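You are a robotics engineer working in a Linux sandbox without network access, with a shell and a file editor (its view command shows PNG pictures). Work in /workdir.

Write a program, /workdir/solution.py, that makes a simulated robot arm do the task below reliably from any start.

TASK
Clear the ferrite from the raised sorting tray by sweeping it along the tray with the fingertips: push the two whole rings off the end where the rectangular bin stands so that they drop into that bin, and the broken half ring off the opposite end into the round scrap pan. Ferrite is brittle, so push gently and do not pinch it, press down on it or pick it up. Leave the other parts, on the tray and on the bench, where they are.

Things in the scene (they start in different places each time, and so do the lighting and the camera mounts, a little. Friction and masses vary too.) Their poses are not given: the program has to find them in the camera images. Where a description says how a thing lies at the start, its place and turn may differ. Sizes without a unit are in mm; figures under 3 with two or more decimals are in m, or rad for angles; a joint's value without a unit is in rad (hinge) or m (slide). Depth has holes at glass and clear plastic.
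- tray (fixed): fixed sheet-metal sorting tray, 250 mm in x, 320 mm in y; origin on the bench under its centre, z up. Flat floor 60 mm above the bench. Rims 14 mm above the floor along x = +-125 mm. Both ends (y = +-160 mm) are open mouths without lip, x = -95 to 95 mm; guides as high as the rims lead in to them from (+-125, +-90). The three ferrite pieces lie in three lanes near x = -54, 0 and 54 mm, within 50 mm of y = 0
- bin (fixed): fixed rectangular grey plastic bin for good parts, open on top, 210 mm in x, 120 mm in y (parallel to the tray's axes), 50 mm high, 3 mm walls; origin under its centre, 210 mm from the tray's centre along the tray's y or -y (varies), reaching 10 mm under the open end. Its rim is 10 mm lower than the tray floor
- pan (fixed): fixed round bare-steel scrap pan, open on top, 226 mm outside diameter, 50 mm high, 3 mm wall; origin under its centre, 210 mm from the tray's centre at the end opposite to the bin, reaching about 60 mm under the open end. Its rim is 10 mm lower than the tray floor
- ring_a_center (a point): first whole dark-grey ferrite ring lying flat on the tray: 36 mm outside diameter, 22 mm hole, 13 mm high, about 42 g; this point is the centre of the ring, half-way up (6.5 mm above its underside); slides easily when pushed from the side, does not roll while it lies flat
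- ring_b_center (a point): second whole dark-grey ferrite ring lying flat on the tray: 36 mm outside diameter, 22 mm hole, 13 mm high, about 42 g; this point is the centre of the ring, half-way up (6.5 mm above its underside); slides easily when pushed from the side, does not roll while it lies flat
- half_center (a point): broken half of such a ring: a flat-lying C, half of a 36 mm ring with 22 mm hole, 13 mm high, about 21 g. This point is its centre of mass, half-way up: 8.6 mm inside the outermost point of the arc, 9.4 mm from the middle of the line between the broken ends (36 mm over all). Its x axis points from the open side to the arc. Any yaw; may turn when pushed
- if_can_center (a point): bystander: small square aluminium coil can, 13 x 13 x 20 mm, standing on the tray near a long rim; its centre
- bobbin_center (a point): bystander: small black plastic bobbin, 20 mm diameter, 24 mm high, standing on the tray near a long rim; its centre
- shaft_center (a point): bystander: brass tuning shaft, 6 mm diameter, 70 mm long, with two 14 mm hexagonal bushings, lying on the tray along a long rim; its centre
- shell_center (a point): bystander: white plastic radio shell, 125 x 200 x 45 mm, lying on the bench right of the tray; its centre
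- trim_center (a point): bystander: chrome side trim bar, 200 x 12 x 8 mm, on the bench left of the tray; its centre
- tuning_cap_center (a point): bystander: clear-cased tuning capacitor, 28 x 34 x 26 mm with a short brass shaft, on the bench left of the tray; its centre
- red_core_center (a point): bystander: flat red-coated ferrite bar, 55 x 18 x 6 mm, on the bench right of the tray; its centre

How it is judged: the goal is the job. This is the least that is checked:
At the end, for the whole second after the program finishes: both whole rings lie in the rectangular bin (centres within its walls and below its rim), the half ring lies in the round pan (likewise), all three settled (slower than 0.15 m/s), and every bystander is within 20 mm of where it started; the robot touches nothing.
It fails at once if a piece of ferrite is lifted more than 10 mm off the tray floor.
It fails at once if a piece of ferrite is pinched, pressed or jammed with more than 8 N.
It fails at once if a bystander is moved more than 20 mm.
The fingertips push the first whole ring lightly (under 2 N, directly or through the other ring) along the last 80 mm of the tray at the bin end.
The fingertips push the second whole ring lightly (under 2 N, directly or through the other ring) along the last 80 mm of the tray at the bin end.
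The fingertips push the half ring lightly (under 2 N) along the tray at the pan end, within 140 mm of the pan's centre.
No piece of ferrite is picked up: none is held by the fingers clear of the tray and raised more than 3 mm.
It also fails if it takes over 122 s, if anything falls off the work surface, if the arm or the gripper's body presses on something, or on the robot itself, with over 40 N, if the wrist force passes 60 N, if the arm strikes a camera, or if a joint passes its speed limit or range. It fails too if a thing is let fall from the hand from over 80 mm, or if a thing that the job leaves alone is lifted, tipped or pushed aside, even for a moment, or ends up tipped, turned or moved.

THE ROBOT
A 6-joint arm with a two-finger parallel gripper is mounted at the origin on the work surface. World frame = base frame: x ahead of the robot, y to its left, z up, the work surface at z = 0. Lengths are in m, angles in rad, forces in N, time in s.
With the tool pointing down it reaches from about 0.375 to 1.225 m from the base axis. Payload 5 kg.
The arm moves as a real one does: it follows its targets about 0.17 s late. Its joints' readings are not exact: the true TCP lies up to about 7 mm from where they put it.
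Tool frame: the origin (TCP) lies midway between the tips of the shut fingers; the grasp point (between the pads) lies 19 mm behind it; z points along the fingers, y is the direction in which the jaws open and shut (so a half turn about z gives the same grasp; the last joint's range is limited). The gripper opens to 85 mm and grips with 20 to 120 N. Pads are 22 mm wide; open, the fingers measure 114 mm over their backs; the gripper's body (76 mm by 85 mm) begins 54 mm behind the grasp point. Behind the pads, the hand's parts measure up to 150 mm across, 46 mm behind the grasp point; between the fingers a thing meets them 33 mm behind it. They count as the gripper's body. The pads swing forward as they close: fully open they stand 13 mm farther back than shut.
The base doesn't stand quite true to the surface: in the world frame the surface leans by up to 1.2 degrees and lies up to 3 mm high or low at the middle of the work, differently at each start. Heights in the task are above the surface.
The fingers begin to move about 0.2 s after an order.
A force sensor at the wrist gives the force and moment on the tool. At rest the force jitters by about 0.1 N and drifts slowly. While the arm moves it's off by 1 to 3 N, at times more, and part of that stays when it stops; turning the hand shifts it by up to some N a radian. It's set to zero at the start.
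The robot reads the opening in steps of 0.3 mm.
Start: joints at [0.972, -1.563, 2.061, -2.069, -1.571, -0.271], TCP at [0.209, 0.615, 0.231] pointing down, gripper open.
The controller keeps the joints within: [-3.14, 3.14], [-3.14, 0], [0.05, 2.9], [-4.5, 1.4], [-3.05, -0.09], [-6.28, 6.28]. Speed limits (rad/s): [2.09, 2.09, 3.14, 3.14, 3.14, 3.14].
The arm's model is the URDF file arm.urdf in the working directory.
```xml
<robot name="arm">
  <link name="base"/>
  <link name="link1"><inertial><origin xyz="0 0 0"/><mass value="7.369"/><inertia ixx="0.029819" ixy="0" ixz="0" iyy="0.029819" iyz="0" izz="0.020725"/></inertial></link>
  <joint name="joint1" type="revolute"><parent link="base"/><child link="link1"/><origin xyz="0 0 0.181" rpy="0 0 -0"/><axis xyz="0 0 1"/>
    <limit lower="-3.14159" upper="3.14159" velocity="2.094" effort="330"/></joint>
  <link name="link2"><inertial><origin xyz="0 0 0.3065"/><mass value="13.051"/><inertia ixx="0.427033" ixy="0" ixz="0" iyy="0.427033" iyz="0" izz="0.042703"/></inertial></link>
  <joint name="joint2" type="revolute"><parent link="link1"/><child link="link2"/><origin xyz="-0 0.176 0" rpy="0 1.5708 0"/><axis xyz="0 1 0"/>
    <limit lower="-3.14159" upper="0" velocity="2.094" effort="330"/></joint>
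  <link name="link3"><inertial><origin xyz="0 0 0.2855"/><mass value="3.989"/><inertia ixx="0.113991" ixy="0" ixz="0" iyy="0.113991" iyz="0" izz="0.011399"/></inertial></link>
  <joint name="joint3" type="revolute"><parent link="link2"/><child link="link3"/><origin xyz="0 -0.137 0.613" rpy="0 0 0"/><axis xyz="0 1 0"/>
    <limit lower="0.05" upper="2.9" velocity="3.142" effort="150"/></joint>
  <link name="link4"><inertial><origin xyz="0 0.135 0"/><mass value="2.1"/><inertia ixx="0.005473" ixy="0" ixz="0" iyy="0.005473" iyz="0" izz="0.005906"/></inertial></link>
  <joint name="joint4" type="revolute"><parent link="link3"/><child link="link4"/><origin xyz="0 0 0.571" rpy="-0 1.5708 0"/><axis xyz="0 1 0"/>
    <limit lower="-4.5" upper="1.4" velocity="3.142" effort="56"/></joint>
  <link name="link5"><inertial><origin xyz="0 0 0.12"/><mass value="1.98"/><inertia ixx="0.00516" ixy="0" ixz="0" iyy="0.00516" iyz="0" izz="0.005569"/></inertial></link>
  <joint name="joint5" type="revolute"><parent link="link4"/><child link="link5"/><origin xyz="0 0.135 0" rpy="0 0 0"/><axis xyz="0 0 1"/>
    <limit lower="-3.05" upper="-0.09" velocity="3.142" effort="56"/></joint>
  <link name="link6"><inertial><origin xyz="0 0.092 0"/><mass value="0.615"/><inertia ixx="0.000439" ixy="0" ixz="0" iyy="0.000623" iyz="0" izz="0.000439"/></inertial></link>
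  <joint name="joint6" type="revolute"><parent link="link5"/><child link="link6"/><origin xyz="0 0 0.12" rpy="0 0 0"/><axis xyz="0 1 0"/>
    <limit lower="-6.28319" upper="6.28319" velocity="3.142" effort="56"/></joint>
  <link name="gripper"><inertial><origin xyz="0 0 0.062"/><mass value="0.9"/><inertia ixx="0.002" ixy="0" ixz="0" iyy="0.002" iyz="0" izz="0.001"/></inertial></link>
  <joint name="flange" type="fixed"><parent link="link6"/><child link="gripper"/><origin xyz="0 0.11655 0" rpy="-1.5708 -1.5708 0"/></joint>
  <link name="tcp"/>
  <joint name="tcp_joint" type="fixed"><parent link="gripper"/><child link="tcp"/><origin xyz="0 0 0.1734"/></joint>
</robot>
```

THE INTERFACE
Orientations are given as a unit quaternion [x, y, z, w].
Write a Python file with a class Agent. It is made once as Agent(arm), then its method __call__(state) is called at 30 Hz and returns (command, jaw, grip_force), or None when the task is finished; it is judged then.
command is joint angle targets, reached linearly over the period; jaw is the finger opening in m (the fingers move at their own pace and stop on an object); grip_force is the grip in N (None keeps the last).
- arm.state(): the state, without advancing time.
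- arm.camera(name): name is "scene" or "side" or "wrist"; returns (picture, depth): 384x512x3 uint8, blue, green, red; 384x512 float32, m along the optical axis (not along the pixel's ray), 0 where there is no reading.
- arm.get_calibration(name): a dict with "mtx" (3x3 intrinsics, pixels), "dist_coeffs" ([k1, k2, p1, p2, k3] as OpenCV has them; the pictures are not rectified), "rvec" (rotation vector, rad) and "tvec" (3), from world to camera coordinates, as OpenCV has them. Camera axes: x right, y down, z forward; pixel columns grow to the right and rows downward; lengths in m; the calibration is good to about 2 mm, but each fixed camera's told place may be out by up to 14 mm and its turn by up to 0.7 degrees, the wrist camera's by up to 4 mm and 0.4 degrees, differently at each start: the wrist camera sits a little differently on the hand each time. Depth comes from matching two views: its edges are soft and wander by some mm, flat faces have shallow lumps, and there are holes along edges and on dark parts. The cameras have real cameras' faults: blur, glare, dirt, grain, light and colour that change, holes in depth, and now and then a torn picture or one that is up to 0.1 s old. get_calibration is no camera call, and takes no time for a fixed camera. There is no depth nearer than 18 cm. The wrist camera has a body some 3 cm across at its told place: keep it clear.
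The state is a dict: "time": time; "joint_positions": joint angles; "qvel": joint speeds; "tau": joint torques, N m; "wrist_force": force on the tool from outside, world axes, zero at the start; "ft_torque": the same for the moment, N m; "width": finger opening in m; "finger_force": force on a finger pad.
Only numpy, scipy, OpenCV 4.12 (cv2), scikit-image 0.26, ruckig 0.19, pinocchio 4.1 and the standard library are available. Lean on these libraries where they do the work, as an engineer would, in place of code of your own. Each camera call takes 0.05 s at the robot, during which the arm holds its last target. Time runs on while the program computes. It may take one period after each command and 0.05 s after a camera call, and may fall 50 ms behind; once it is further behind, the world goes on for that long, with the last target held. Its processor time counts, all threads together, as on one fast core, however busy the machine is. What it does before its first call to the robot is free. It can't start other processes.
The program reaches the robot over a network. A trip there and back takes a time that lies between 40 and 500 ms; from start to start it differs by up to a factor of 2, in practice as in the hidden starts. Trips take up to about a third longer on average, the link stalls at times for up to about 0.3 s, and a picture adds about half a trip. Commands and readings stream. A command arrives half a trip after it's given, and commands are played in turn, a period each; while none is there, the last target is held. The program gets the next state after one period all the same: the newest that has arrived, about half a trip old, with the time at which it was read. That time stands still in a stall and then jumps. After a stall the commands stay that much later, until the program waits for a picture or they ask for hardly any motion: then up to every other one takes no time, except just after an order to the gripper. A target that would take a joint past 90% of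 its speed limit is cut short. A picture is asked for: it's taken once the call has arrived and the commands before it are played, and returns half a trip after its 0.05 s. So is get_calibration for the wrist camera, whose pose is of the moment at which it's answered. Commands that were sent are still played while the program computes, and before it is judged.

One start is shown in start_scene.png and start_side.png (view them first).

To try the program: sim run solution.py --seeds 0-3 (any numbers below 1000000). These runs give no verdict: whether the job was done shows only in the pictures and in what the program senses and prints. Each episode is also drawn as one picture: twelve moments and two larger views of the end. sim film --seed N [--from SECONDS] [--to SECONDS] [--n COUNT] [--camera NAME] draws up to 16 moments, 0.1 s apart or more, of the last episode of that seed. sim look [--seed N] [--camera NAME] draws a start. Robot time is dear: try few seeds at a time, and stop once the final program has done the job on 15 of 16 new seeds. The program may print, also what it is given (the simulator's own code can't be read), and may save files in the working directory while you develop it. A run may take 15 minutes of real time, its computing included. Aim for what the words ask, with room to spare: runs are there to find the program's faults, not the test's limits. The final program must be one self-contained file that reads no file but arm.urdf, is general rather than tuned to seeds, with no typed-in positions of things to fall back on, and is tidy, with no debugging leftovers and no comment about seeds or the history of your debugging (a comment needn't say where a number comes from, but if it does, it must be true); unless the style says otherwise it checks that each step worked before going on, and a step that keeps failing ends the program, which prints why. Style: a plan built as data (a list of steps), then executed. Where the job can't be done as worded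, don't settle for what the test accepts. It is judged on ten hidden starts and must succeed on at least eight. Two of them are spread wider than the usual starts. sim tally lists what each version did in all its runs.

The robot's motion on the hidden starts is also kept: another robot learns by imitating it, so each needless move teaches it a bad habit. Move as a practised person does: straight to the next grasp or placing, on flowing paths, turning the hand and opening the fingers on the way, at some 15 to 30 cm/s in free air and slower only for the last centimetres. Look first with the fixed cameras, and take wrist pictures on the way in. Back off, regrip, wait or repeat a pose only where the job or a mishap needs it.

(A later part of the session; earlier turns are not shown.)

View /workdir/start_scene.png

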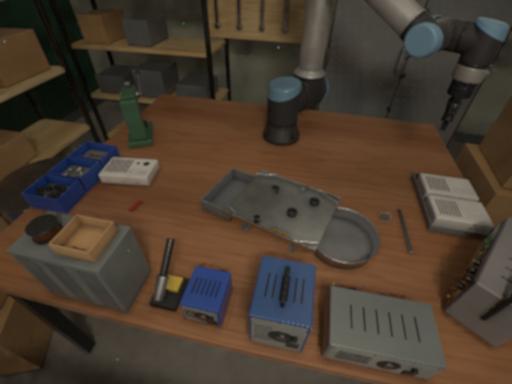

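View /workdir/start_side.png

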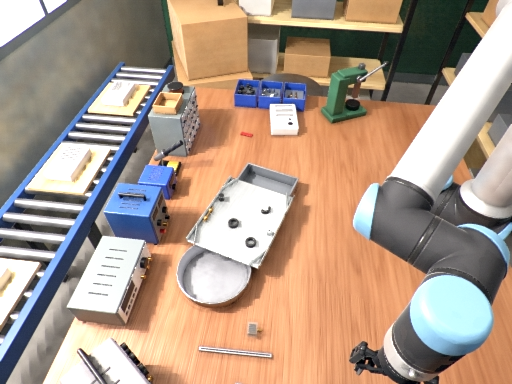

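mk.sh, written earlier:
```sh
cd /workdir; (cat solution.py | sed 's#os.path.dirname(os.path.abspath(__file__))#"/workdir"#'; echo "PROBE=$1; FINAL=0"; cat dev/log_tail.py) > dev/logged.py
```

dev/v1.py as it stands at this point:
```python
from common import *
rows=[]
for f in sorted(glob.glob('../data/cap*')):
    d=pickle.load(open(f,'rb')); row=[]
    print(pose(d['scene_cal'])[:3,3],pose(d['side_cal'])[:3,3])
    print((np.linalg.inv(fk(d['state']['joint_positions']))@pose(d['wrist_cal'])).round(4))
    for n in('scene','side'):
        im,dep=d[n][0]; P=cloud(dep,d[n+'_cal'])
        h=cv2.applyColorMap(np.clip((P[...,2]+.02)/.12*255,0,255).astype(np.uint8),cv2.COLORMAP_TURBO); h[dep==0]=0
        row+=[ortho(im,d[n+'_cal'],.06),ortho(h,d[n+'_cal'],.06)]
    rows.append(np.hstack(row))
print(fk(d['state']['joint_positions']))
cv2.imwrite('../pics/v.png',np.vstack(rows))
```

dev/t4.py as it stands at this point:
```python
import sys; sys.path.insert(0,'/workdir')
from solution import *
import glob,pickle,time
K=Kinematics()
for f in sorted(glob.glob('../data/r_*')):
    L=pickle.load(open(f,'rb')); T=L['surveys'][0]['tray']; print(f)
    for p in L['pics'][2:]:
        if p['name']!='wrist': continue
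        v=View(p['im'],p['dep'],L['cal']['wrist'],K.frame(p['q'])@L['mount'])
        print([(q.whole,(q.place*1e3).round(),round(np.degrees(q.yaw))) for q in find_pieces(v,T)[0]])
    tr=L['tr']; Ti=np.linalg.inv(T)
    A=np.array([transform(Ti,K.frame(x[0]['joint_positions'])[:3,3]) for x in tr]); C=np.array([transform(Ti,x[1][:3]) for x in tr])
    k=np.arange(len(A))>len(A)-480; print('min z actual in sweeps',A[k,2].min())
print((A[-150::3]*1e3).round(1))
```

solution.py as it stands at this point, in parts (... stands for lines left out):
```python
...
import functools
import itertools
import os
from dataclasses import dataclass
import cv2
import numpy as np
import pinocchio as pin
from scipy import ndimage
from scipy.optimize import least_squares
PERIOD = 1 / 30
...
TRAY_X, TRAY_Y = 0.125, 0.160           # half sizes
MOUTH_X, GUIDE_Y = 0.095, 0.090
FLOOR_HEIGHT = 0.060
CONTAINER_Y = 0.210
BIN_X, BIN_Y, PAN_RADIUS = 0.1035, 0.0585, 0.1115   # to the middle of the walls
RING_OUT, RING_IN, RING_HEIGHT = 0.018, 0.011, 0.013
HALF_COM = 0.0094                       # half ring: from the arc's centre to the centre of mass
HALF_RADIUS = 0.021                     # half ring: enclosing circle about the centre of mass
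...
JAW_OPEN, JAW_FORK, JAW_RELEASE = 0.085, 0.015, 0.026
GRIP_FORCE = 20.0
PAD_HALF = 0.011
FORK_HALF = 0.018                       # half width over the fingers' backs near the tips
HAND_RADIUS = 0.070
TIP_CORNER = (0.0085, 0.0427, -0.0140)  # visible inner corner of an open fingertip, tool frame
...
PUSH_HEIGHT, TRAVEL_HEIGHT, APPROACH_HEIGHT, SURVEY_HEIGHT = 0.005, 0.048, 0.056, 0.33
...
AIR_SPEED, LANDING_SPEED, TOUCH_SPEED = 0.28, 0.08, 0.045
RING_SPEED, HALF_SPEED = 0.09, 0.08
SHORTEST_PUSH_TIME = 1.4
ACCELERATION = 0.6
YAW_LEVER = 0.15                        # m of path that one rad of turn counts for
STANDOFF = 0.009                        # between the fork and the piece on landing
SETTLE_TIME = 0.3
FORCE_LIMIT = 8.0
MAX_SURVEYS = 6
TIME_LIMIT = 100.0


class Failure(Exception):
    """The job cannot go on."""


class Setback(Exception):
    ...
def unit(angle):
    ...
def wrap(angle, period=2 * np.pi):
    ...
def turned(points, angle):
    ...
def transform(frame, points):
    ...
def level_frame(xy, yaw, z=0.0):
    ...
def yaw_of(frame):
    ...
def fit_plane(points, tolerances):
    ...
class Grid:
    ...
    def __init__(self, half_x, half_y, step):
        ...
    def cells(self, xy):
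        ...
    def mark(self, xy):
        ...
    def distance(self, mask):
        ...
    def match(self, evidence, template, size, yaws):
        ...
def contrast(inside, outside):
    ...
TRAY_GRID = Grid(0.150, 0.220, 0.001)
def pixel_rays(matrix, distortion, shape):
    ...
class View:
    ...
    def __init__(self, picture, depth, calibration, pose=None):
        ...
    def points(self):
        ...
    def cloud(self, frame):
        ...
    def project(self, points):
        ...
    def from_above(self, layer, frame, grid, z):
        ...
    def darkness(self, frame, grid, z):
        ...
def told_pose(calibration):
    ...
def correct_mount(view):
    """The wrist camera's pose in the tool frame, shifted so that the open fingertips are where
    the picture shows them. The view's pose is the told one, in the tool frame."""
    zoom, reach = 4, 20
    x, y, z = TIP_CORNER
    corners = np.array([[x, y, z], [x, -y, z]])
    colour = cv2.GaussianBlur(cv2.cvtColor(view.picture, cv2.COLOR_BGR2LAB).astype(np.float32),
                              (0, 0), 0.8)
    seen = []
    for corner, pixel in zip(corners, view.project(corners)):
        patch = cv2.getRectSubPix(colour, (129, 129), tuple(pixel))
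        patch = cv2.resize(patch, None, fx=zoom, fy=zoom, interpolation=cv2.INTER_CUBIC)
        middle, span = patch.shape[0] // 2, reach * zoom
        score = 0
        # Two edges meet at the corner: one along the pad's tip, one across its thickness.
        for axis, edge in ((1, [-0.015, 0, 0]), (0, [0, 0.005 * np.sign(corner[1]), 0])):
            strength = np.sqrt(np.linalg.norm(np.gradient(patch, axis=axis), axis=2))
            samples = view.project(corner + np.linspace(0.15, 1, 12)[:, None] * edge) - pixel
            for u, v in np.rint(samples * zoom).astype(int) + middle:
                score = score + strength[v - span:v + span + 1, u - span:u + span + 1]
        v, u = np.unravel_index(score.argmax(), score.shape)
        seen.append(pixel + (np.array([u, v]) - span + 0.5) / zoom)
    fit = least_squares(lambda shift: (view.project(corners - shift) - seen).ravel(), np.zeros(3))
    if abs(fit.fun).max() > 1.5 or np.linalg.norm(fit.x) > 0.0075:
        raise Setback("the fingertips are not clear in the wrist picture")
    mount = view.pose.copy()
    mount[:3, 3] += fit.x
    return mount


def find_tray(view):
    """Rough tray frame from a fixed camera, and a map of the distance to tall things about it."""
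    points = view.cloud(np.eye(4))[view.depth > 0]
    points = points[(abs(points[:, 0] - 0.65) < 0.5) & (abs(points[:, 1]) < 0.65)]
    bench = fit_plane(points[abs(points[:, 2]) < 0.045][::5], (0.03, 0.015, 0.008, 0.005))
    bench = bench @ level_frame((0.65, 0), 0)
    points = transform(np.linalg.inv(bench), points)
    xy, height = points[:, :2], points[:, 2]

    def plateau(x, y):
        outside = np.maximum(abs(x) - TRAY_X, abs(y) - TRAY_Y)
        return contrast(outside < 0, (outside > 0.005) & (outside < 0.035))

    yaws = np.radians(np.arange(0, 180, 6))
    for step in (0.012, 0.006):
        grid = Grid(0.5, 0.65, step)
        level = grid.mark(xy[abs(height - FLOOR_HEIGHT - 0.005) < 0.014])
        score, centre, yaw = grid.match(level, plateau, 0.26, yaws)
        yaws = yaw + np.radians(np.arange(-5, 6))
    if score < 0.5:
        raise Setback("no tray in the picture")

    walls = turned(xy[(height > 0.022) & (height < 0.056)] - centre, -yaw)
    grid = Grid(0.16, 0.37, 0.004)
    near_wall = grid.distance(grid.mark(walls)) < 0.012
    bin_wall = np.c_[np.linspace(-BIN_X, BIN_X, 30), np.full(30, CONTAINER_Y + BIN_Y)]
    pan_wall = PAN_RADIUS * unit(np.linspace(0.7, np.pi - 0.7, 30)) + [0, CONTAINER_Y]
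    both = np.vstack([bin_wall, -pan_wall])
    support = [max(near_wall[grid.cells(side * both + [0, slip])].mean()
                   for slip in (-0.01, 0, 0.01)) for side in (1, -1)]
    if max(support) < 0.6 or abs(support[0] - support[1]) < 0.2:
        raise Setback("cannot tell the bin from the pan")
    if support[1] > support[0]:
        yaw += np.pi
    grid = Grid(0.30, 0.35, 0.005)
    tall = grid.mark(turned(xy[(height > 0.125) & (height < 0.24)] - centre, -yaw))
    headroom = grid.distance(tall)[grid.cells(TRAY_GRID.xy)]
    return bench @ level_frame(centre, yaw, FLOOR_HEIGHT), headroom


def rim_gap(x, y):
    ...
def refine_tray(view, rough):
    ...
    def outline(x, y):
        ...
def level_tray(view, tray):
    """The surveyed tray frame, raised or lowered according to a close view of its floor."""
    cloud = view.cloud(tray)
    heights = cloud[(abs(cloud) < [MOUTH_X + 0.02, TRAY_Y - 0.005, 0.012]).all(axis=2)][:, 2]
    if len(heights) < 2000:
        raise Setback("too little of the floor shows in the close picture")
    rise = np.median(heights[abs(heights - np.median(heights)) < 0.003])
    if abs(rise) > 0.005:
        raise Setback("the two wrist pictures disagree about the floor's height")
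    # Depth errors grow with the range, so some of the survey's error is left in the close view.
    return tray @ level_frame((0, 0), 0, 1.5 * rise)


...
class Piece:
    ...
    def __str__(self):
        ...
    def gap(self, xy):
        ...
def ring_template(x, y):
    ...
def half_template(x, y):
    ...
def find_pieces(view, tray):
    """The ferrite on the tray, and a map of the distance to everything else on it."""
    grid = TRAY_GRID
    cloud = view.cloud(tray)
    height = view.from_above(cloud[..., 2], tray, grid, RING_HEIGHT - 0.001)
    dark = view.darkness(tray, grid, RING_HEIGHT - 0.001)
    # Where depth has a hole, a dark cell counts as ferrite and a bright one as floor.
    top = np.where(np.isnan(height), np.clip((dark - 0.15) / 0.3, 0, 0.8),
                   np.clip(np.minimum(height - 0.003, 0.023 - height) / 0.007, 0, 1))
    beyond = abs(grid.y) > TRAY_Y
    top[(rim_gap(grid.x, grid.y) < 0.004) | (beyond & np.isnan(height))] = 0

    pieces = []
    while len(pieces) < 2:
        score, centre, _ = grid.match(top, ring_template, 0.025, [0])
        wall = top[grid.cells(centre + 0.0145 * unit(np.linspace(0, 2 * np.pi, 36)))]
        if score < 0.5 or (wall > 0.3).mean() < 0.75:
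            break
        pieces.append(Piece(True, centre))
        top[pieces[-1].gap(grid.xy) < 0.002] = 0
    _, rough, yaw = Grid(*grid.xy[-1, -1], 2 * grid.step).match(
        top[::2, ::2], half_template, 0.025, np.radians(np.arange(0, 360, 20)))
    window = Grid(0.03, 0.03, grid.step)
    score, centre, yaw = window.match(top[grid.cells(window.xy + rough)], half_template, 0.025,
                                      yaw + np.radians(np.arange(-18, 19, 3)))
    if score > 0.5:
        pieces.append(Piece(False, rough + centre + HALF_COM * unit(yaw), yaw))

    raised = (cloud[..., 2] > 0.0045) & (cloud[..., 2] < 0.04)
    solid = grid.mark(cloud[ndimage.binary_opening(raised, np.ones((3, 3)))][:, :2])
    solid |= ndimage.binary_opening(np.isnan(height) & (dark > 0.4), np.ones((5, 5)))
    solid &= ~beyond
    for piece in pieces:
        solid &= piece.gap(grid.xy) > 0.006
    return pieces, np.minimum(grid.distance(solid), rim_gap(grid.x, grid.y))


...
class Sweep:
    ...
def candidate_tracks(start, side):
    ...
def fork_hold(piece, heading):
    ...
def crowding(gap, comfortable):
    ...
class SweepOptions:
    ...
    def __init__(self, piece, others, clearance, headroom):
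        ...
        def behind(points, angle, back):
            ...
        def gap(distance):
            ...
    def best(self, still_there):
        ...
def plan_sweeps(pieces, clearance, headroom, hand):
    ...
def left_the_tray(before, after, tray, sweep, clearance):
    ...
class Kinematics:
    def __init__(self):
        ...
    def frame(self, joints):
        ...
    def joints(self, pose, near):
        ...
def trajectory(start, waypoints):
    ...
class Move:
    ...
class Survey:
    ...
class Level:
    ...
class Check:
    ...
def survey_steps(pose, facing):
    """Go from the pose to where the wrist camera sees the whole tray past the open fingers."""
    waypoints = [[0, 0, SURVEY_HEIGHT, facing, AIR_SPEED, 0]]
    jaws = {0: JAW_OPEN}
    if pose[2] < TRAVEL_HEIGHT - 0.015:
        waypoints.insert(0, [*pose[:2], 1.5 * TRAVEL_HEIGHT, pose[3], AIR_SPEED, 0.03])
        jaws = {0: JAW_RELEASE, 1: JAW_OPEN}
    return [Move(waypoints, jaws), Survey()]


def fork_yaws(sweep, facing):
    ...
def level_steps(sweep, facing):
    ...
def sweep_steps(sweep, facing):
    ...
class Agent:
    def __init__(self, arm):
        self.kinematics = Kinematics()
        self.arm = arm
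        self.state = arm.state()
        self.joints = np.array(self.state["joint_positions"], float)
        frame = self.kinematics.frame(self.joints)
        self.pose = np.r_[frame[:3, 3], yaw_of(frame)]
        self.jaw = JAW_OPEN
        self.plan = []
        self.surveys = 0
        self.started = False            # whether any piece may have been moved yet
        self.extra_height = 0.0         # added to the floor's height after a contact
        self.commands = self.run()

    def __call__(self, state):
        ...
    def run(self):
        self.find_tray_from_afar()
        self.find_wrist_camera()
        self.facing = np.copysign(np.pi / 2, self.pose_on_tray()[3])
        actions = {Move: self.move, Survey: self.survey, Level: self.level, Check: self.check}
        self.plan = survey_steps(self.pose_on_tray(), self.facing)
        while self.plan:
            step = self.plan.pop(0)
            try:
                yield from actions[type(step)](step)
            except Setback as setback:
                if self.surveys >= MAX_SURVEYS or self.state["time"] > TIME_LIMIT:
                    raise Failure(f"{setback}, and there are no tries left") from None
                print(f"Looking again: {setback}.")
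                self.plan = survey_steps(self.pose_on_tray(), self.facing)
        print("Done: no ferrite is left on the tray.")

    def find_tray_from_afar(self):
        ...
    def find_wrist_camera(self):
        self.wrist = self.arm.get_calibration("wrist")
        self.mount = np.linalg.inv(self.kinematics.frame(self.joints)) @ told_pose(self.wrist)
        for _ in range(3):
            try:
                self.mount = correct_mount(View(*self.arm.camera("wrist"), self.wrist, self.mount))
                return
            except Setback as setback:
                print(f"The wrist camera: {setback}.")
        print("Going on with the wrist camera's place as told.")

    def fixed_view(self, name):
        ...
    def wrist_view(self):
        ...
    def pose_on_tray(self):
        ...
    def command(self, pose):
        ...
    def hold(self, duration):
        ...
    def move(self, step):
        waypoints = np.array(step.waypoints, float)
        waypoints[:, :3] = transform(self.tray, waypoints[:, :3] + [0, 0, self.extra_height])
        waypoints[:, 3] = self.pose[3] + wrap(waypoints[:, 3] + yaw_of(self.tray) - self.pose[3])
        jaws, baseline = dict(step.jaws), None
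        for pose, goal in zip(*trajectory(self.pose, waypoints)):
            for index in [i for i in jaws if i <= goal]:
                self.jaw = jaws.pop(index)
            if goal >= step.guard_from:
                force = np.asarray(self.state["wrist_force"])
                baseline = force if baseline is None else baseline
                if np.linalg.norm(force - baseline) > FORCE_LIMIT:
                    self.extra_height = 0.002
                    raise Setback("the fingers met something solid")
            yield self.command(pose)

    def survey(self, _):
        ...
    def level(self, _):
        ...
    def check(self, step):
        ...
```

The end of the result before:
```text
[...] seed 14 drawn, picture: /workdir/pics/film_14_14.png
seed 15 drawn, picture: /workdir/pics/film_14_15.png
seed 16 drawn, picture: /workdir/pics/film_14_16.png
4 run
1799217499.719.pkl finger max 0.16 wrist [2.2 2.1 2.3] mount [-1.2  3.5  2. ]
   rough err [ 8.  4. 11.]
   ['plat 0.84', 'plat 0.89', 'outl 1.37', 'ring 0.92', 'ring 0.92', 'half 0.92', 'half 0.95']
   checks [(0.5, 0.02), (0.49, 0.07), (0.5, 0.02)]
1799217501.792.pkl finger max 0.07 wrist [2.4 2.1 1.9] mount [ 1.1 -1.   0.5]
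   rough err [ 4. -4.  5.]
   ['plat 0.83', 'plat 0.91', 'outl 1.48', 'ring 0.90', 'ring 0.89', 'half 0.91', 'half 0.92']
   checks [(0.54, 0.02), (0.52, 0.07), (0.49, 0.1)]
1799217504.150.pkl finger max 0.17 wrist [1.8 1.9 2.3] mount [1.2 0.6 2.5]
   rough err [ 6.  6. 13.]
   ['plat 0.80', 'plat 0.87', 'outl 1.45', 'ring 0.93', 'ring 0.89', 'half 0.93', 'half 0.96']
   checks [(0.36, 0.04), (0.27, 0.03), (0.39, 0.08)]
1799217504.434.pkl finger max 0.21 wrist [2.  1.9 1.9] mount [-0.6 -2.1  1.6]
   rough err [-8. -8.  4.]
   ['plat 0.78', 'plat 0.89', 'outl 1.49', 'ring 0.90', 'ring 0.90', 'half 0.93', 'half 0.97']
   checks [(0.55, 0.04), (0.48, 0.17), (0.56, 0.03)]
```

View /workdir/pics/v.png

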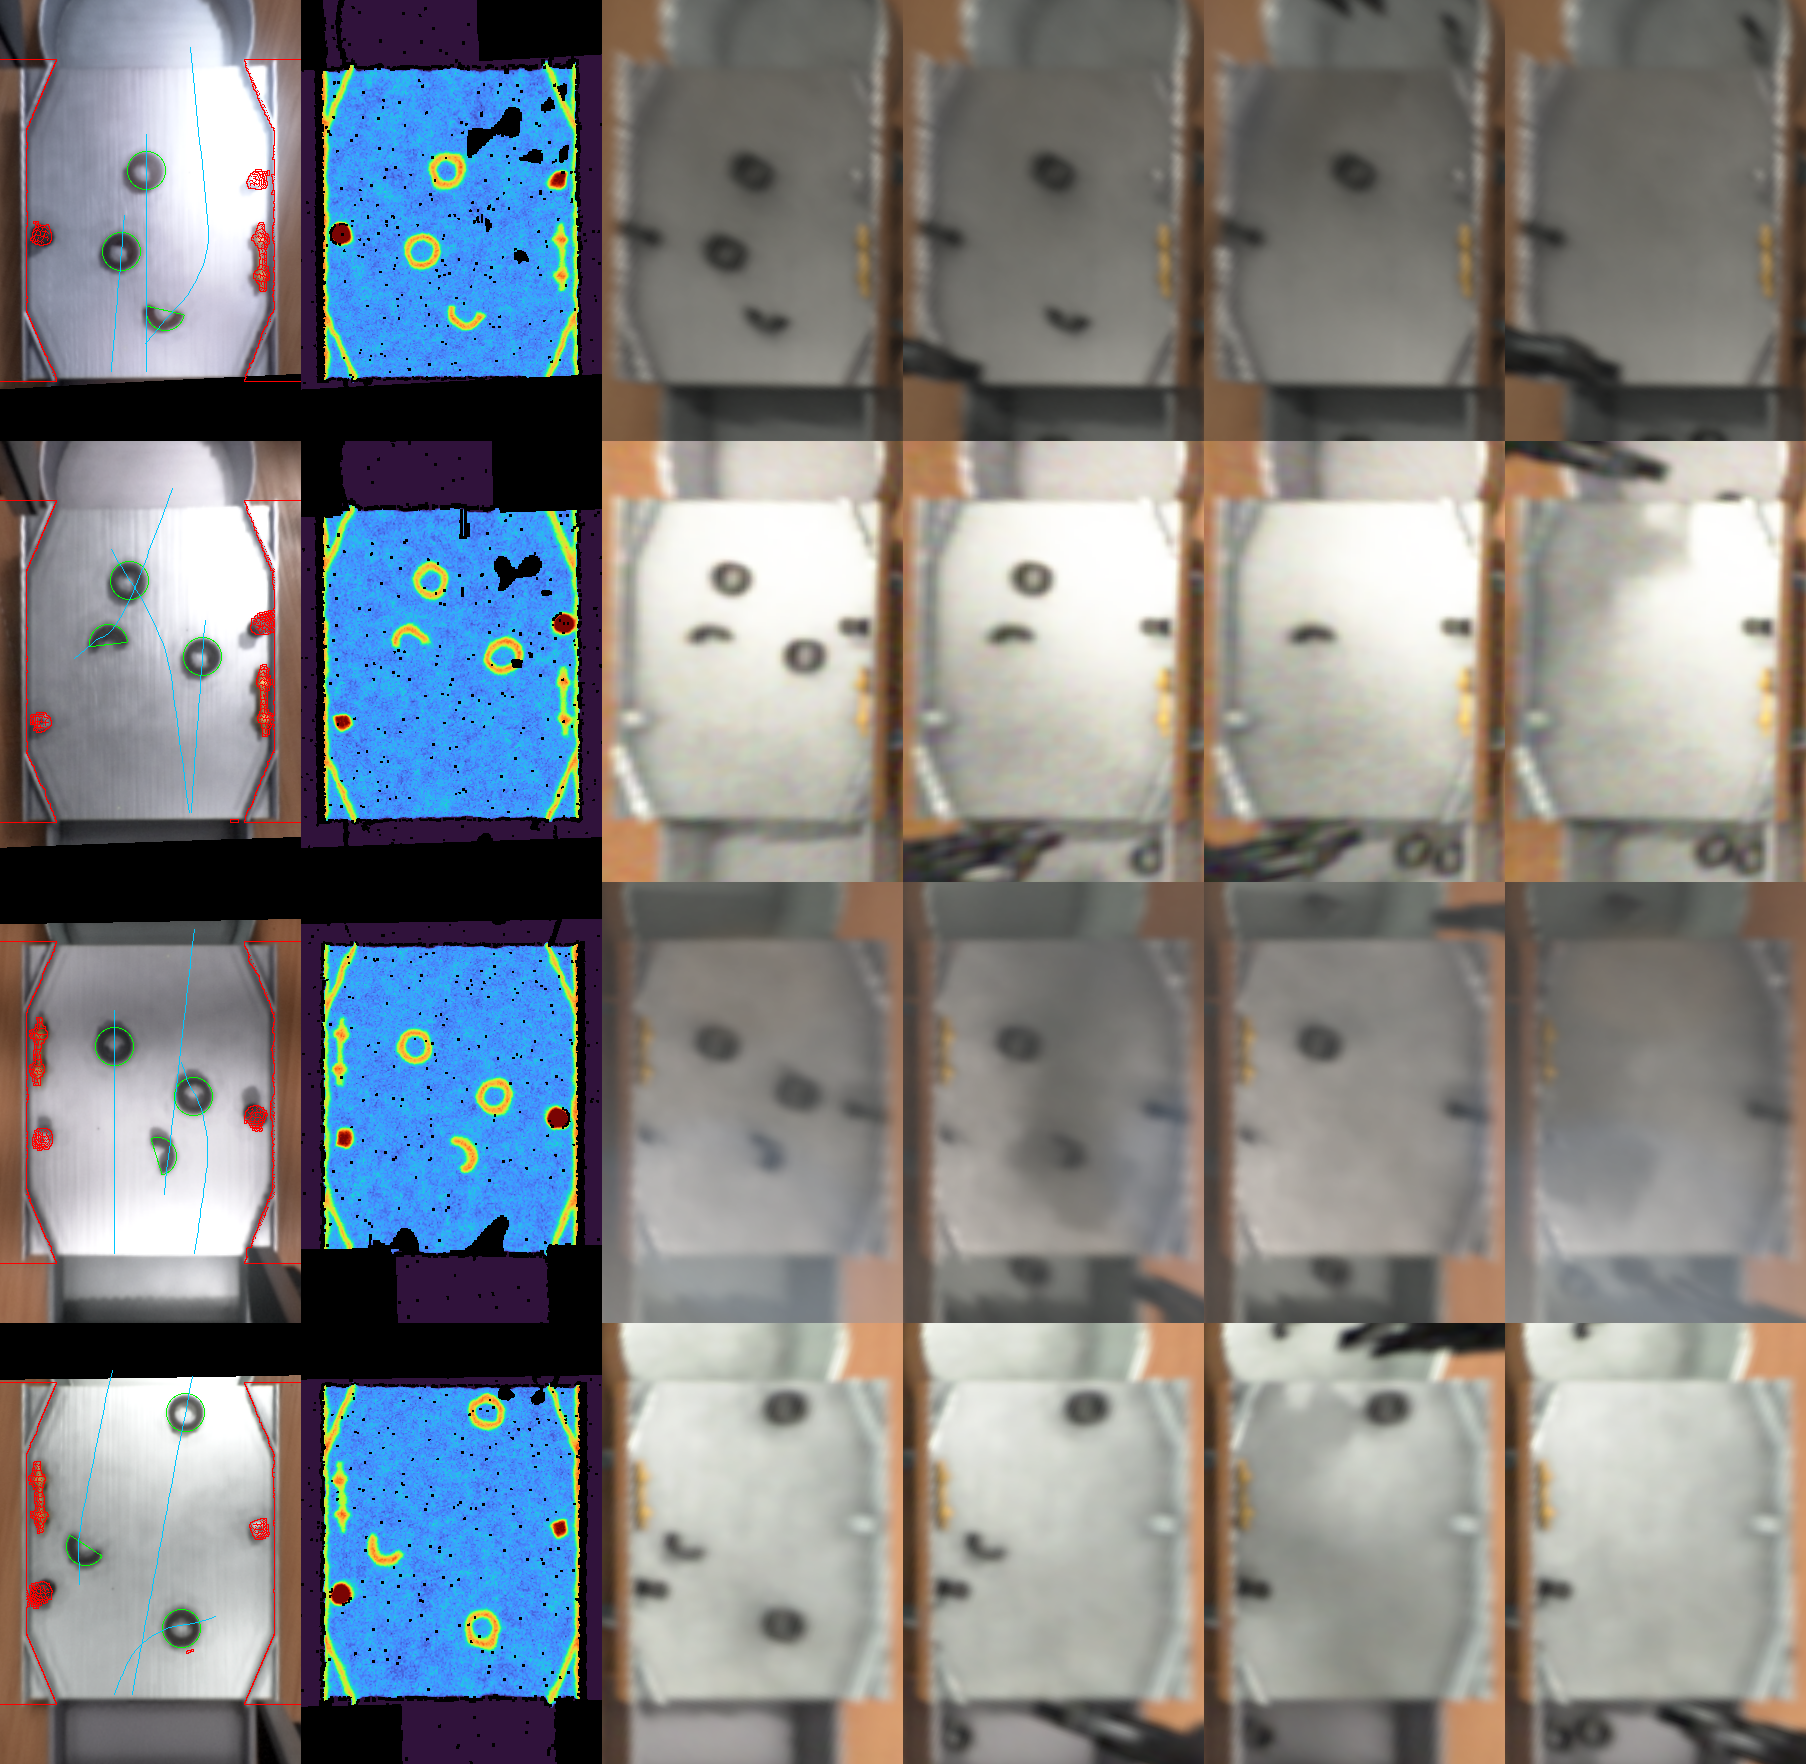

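```bash
cd /workdir; python3 - <<'E'
s=open('solution.py').read()
s=s.replace("""    for piece in pieces:
        solid &= piece.gap(grid.xy) > 0.006
""","""    # Depth smears behind a piece; that is ignored, but less so along the rims, by the bystanders.
    smear = np.where(abs(grid.x) < MOUTH_X - 0.005, 0.015, 0.005)
    for piece in pieces:
        solid &= piece.gap(grid.xy) > smear
""")
s=s.replace("if abs(rise) > 0.005:","if abs(rise) > 0.007:")
s=s.replace("""    waypoints = [[0, 0, SURVEY_HEIGHT, facing, AIR_SPEED, 0]]
""","""    # A second look in a row is taken from aside, where the glare falls differently.
    aside = -np.copysign(0.04, pose[0]) if abs(pose[2] - SURVEY_HEIGHT) < 0.04 else 0
    waypoints = [[aside, 0, SURVEY_HEIGHT, facing, AIR_SPEED, 0]]
""")
s=s.replace("""            step = self.plan.pop(0)
""","""            if self.state["time"] > TIME_LIMIT:
                raise Failure("the time is up")
            step = self.plan.pop(0)
""").replace(""" or self.state["time"] > TIME_LIMIT:
                    raise""",""":
                    raise""").replace("MAX_SURVEYS = 6\nTIME_LIMIT = 100.0","MAX_SURVEYS = 7\nTIME_LIMIT = 112.0")
s=s.replace("""        print("Going on with the wrist camera's place as told.")
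""","""        print("Going on with the wrist camera's place as told, and a little higher.")
        self.extra_height = EXTRA_HEIGHT
""").replace("self.extra_height = 0.002","self.extra_height = EXTRA_HEIGHT").replace("# added to the floor's height after a contact","# added to all heights").replace("\n# Motion.","EXTRA_HEIGHT = 0.002                    # when the floor's height is in doubt\n\n# Motion.")
open('solution.py','w').write(s)
E
sh dev/mk.sh 0; cp dev/logged.py dev/miss.py; cat >> dev/miss.py <<'E'
_ss=sweep_steps; _n=[0]
def sweep_steps(sweep,facing):
    st=_ss(sweep,facing)
    if not sweep.piece.whole and not _n[0]:
        _n[0]=1; w=st[0].waypoints; k=14
        st[0].waypoints=w[:k]+[[*w[k-1][:2],*w[k-1][2:]],[*w[k-4][:2],*w[k-4][2:]],[*w[k-4][:2],.05,*w[k-4][3:]],w[-1]]
        st[0].jaws={0:JAW_FORK,k:JAW_RELEASE}
    return st
E
sim run dev/logged.py --seeds 17-19; sim run dev/miss.py --seeds 2; python3 dev/rep.py 4
```

View /workdir/pics/v.png

```text
seed 17: ran (23.97 s, 0.34 s of it while the program computed)
  peaks (forces smoothed over 0.04 s; joint_speed as a share of its limit): {'wrist_N': 0.92, 'joint_speed': 0.42}
  printed:
      sweep a ring [10. 91.] head [90. 90.] exit [0.01 0.16] 
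      sweep the half ring [-49. -94.] head [-40. -60.] exit [ 0.   -0.16] rel -72
      sweep a ring [13. 16.] head [90. 90.] exit [0.013 0.16 ] 
      level -1.5
    Done: no ferrite is left on the tray.
    /workdir/data/r_1799217637.787.pkl
seed 18: ran (24.11 s, 0.51 s of it while the program computed)
  peaks (forces smoothed over 0.04 s; joint_speed as a share of its limit): {'wrist_N': 1.51, 'joint_speed': 0.39}
  printed:
      sweep a ring [-11. 131.] head [90. 90.] exit [-0.011  0.16 ] 
      sweep the half ring [-81. -74.] head [-80. -59.] exit [-0.04 -0.16] rel 71
      sweep a ring [-40.   3.] head [90. 90.] exit [-0.04  0.16] 
      level -0.91
    Done: no ferrite is left on the tray.
    /workdir/data/r_1799217633.262.pkl
seed 19: ran (25.79 s, 0.35 s of it while the program computed)
  peaks (forces smoothed over 0.04 s; joint_speed as a share of its limit): {'wrist_N': 0.95, 'joint_speed': 0.27}
  printed:
      sweep a ring [-53.  58.] head [83. 83.] exit [-0.04  0.16] 
      sweep a ring [ 7. 84.] head [90. 90.] exit [0.007 0.16 ] 
      sweep the half ring [-56. -46.] head [-110.  -63.] exit [-0.04 -0.16] rel 49
      level -0.58
    Done: no ferrite is left on the tray.
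    /workdir/data/r_1799217639.227.pkl
seed 17 drawn, picture: /workdir/pics/film_17_17.png
seed 18 drawn, picture: /workdir/pics/film_17_18.png
seed 19 drawn, picture: /workdir/pics/film_17_19.png
3 run
seed 2: ran (38.87 s, 0.59 s of it while the program computed)
  peaks (forces smoothed over 0.04 s; joint_speed as a share of its limit): {'wrist_N': 1.74, 'joint_speed': 0.29}
  printed:
      sweep a ring [-35.  93.] head [90. 90.] exit [-0.035  0.16 ] 
      sweep the half ring [15. 49.] head [-90. -90.] exit [ 0.015 -0.16 ] rel -144
      sweep a ring [-51.  11.] head [86. 86.] exit [-0.04  0.16] 
      level 0.44
    Looking again: it is not clear that the half ring has left the tray.
      sweep the half ring [ 14. -39.] head [-90. -90.] exit [ 0.014 -0.16 ] rel 179
      sweep a ring [-50.   9.] head [86. 86.] exit [-0.04  0.16] 
      level -0.13
    Looking again: it is not clear that the half ring has left the tray.
      sweep a ring [-50.  10.] head [86. 86.] exit [-0.04  0.16] 
      level -0.4
    Done: no ferrite is left on the tray.
    /workdir/data/r_1799217741.381.pkl
seed 2 drawn, picture: /workdir/pics/film_18_2.png
1 run
1799217633.262.pkl finger max 0.25 wrist [1.8 2.6 1.5] mount [ 1.6 -0.6  2.6]
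   rough err [ 2. -0. 12.]
   ['plat 0.82', 'plat 0.91', 'outl 1.52', 'ring 0.94', 'ring 0.89', 'half 0.90', 'half 0.94']
   checks [(0.29, 0.0), (0.45, 0.06), (0.54, 0.0)]
1799217637.787.pkl finger max 0.11 wrist [2.2 2.3 2.6] mount [-3.   0.6  2.1]
   rough err [-4.  4.  1.]
   ['plat 0.81', 'plat 0.89', 'outl 1.36', 'ring 0.94', 'ring 0.90', 'half 0.91', 'half 0.93']
   checks [(0.63, 0.15), (0.56, 0.01), (0.62, 0.14)]
1799217639.227.pkl finger max 0.1 wrist [1.6 2.3 1.8] mount [ 0.4  2.  -0.3]
   rough err [10.  4. -1.]
   ['plat 0.79', 'plat 0.91', 'outl 1.45', 'ring 0.86', 'ring 0.85', 'half 0.90', 'half 0.92']
   checks [(0.59, 0.02), (0.55, 0.03), (0.47, 0.08)]
1799217741.381.pkl finger max 0.11 wrist [2.2 2.4 2.1] mount [ 2.3 -0.8 -0.6]
   rough err [-6.  4.  6.]
   rough err [ 0.  2. -0.]
   rough err [-0. -2. -0.]
   ['plat 0.85', 'plat 0.89', 'outl 1.54', 'ring 0.91', 'ring 0.90', 'half 0.89', 'half 0.92', 'outl 1.51', 'ring 0.93', 'ring 0.50', 'half 0.90', 'half 0.94', 'outl 1.53', 'ring 0.89', 'ring 0.18', 'half 0.45', 'half 0.43']
   checks [(0.62, 0.01), (0.48, 0.54), (0.02, 0.07), (0.56, 0.06)]
```

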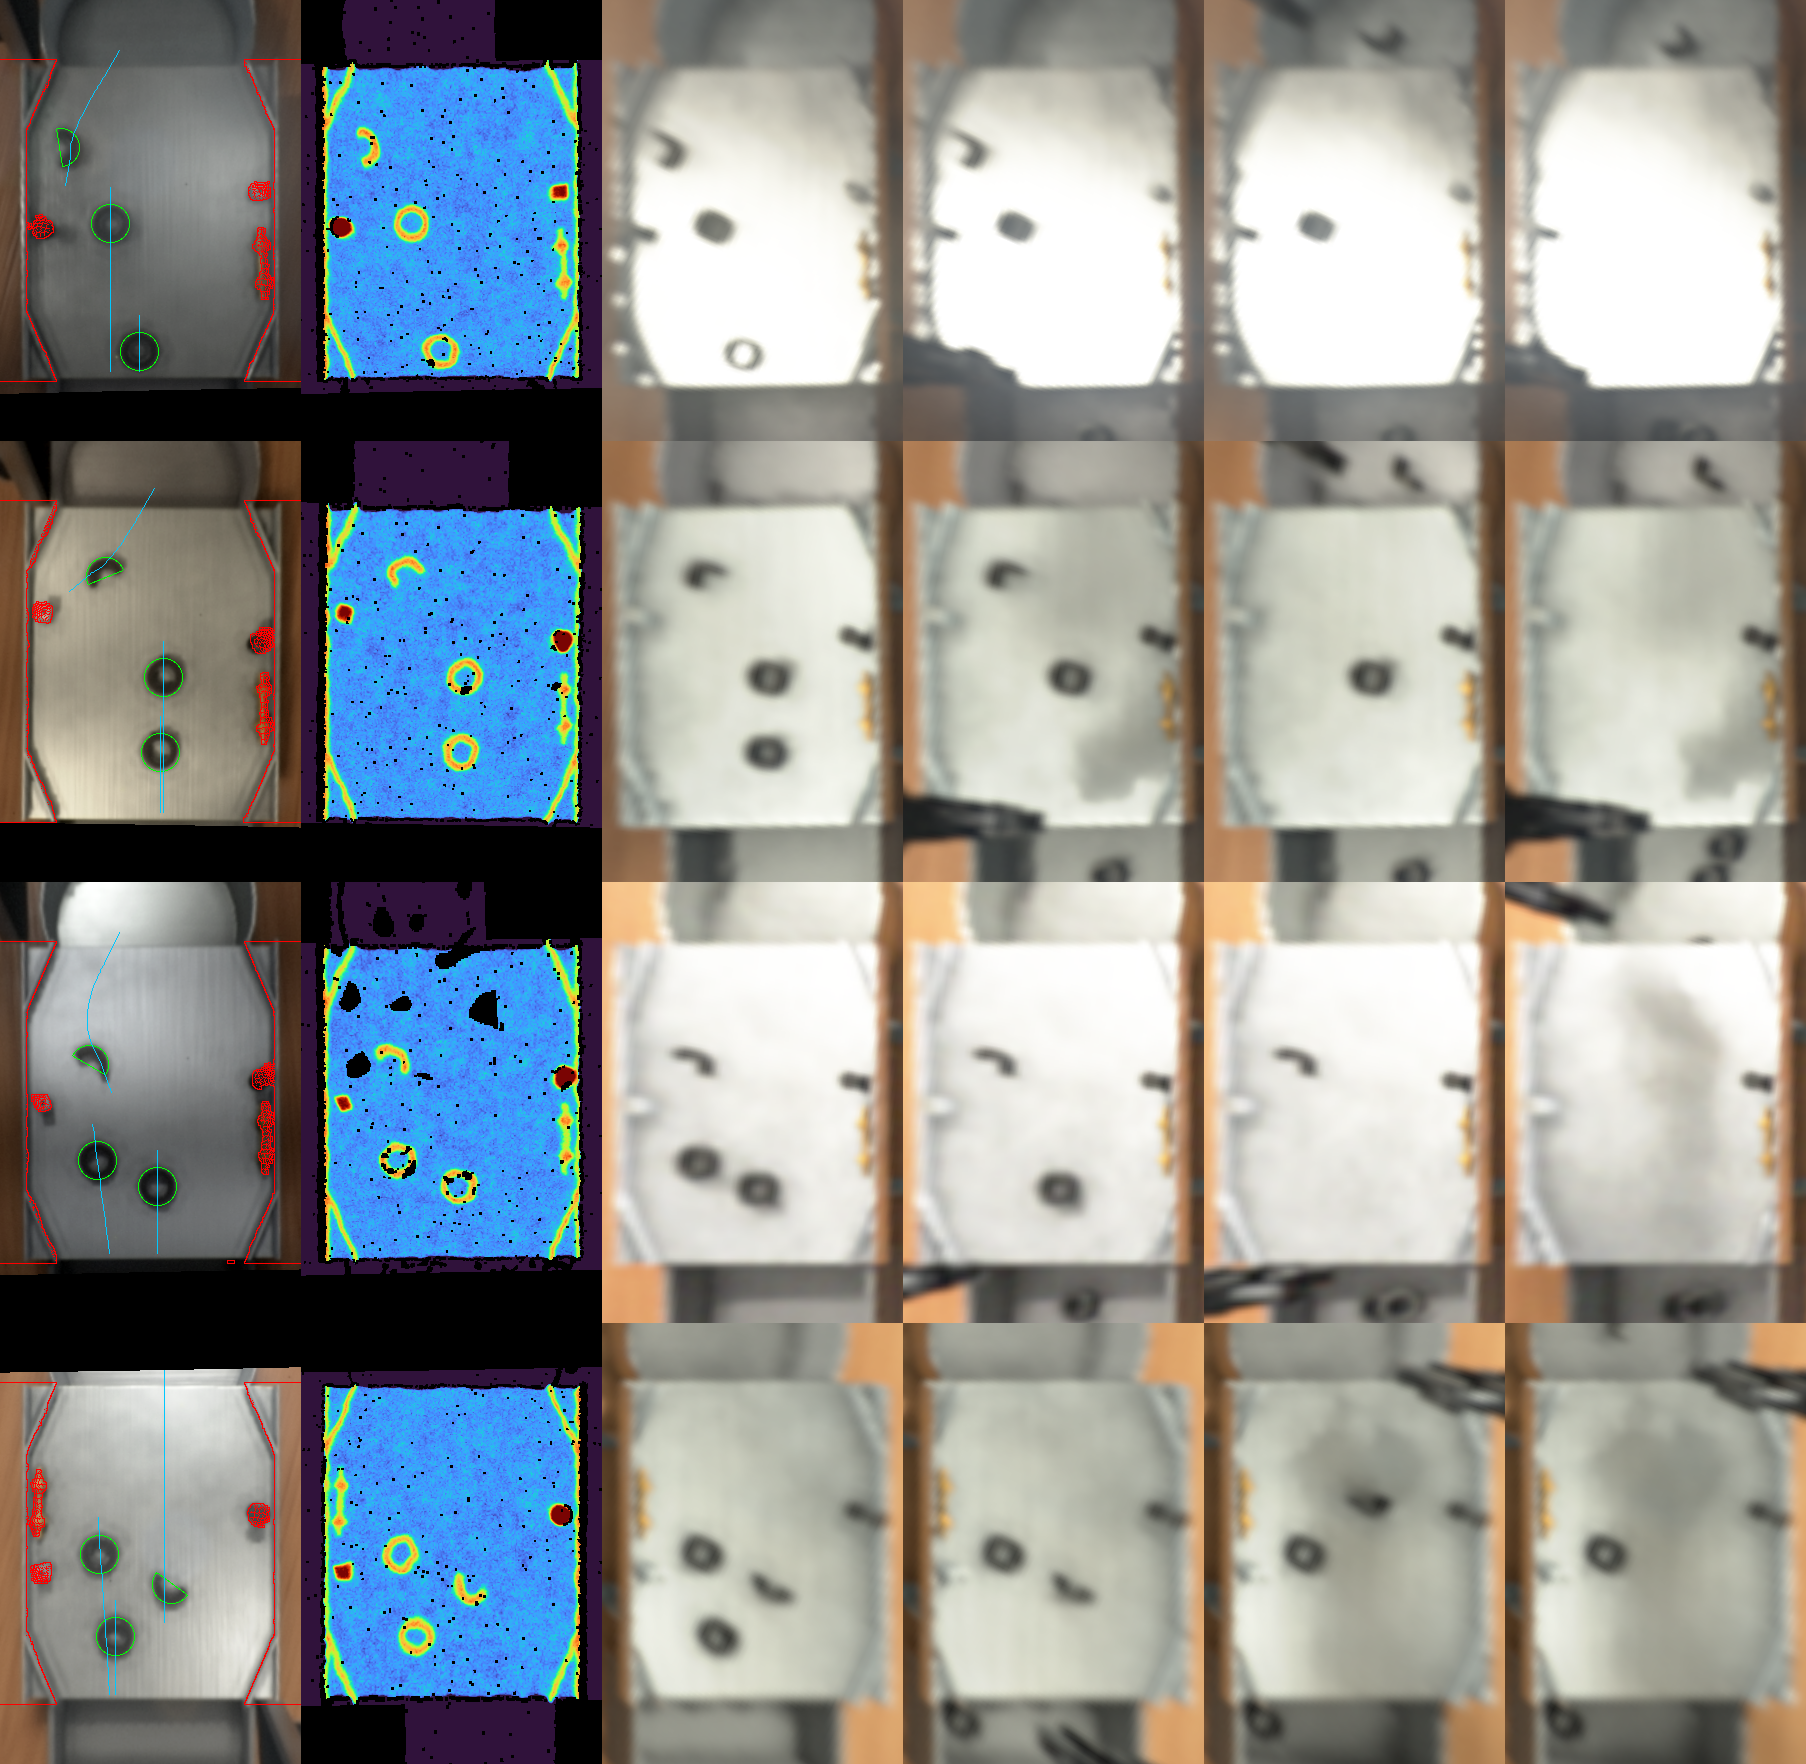

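View /workdir/pics/v.png

```bash
cd /workdir/dev; cat > t6.py <<'E'
import glob,pickle
src=open('/workdir/solution.py').read().replace("    if max(support) < 0.6","    print(np.round(support,2),round(float(score),2),end=' ')\n    if max(support) < 0.6").replace("    if abs(fit.fun).max() > 1.5","    print('res',abs(fit.fun).max().round(2))\n    if abs(fit.fun).max() > 1.5")
exec(src); K=Kinematics()
for f in sorted(glob.glob('../data/cap*')):
    d=pickle.load(open(f,'rb')); find_tray(View(*d['side'][0],d['side_cal'])); print('side')
for f in sorted(glob.glob('../data/r_*')):
    L=pickle.load(open(f,'rb')); p=L['pics'][0]; T,h=find_tray(View(p['im'],p['dep'],L['cal']['scene'])); print(T[:2,3].round(2),'headroom',h[60:380,70:230].min().round(3),end=' ')
    p=L['pics'][1]; correct_mount(View(p['im'],p['dep'],L['cal']['wrist'],np.linalg.inv(K.frame(p['q']))@told_pose(L['cal']['wrist'])))
E
python3 t6.py
```

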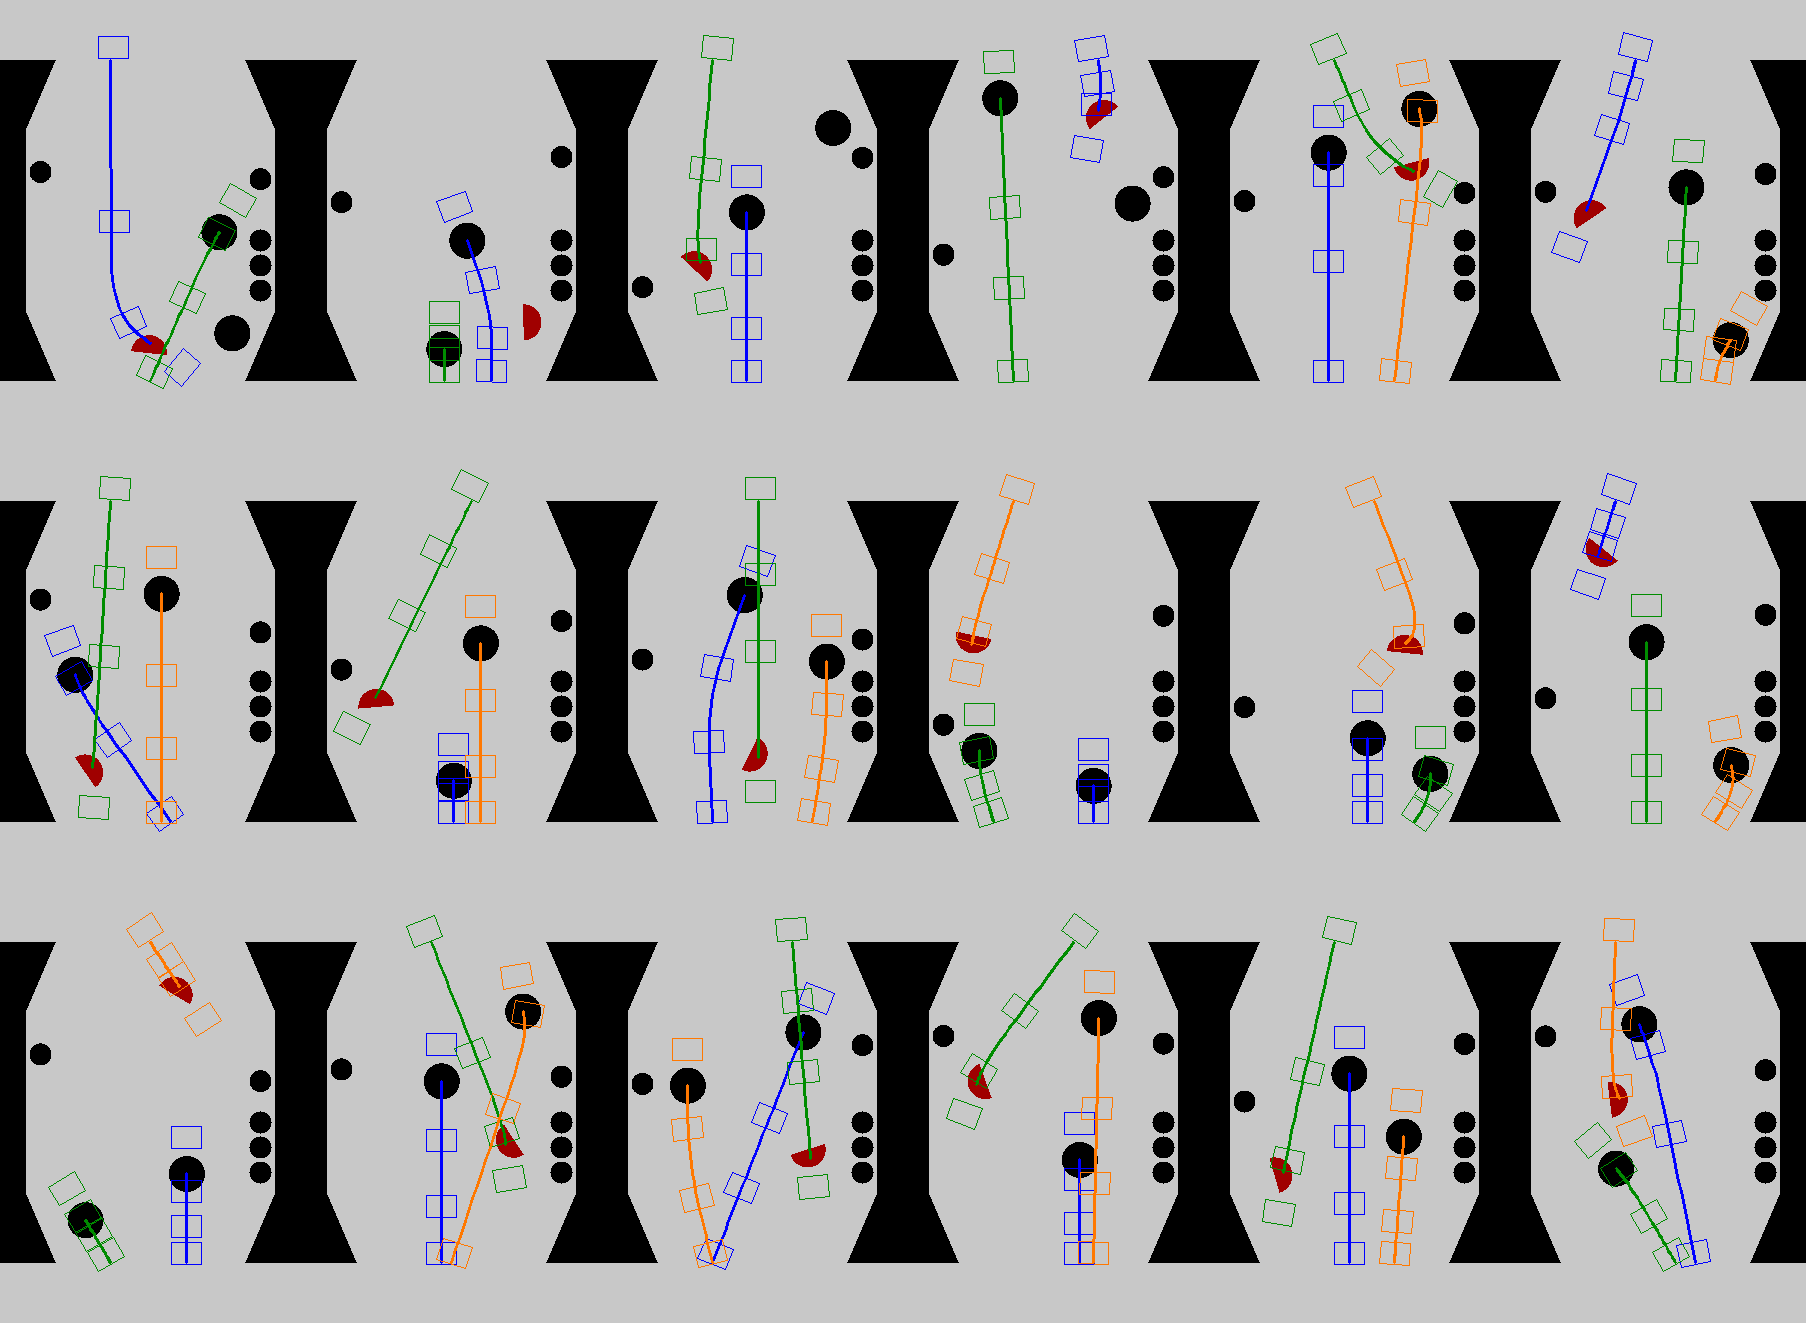

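```text
[1.  0.5] 0.9 side
[0.33 1.  ] 0.9 side
[1.  0.7] 0.85 side
[1.  0.5] 0.89 [ 0.54 -0.03] headroom 0.171 res 0.51
[0.33 0.98] 0.89 [0.58 0.01] headroom 0.117 res 0.51
[0.32 0.98] 0.89 [ 0.5  -0.01] headroom 0.195 res 0.36
[0.98 0.3 ] 0.91 [0.58 0.01] headroom 0.142 res 0.14
[1.   0.45] 0.87 [ 0.51 -0.01] headroom 50.0 res 0.51
[1.   0.33] 0.89 [0.56 0.17] headroom 0.17 res 0.52
[0.32 1.  ] 0.91 [0.58 0.02] headroom 0.129 res 0.52
[0.33 1.  ] 0.89 [ 0.59 -0.04] headroom 0.15 res 0.62
[1.  0.3] 0.91 [0.59 0.01] headroom 0.145 res 0.62
[1.  0.5] 0.89 [ 0.54 -0.03] headroom 0.171 res 0.51
```

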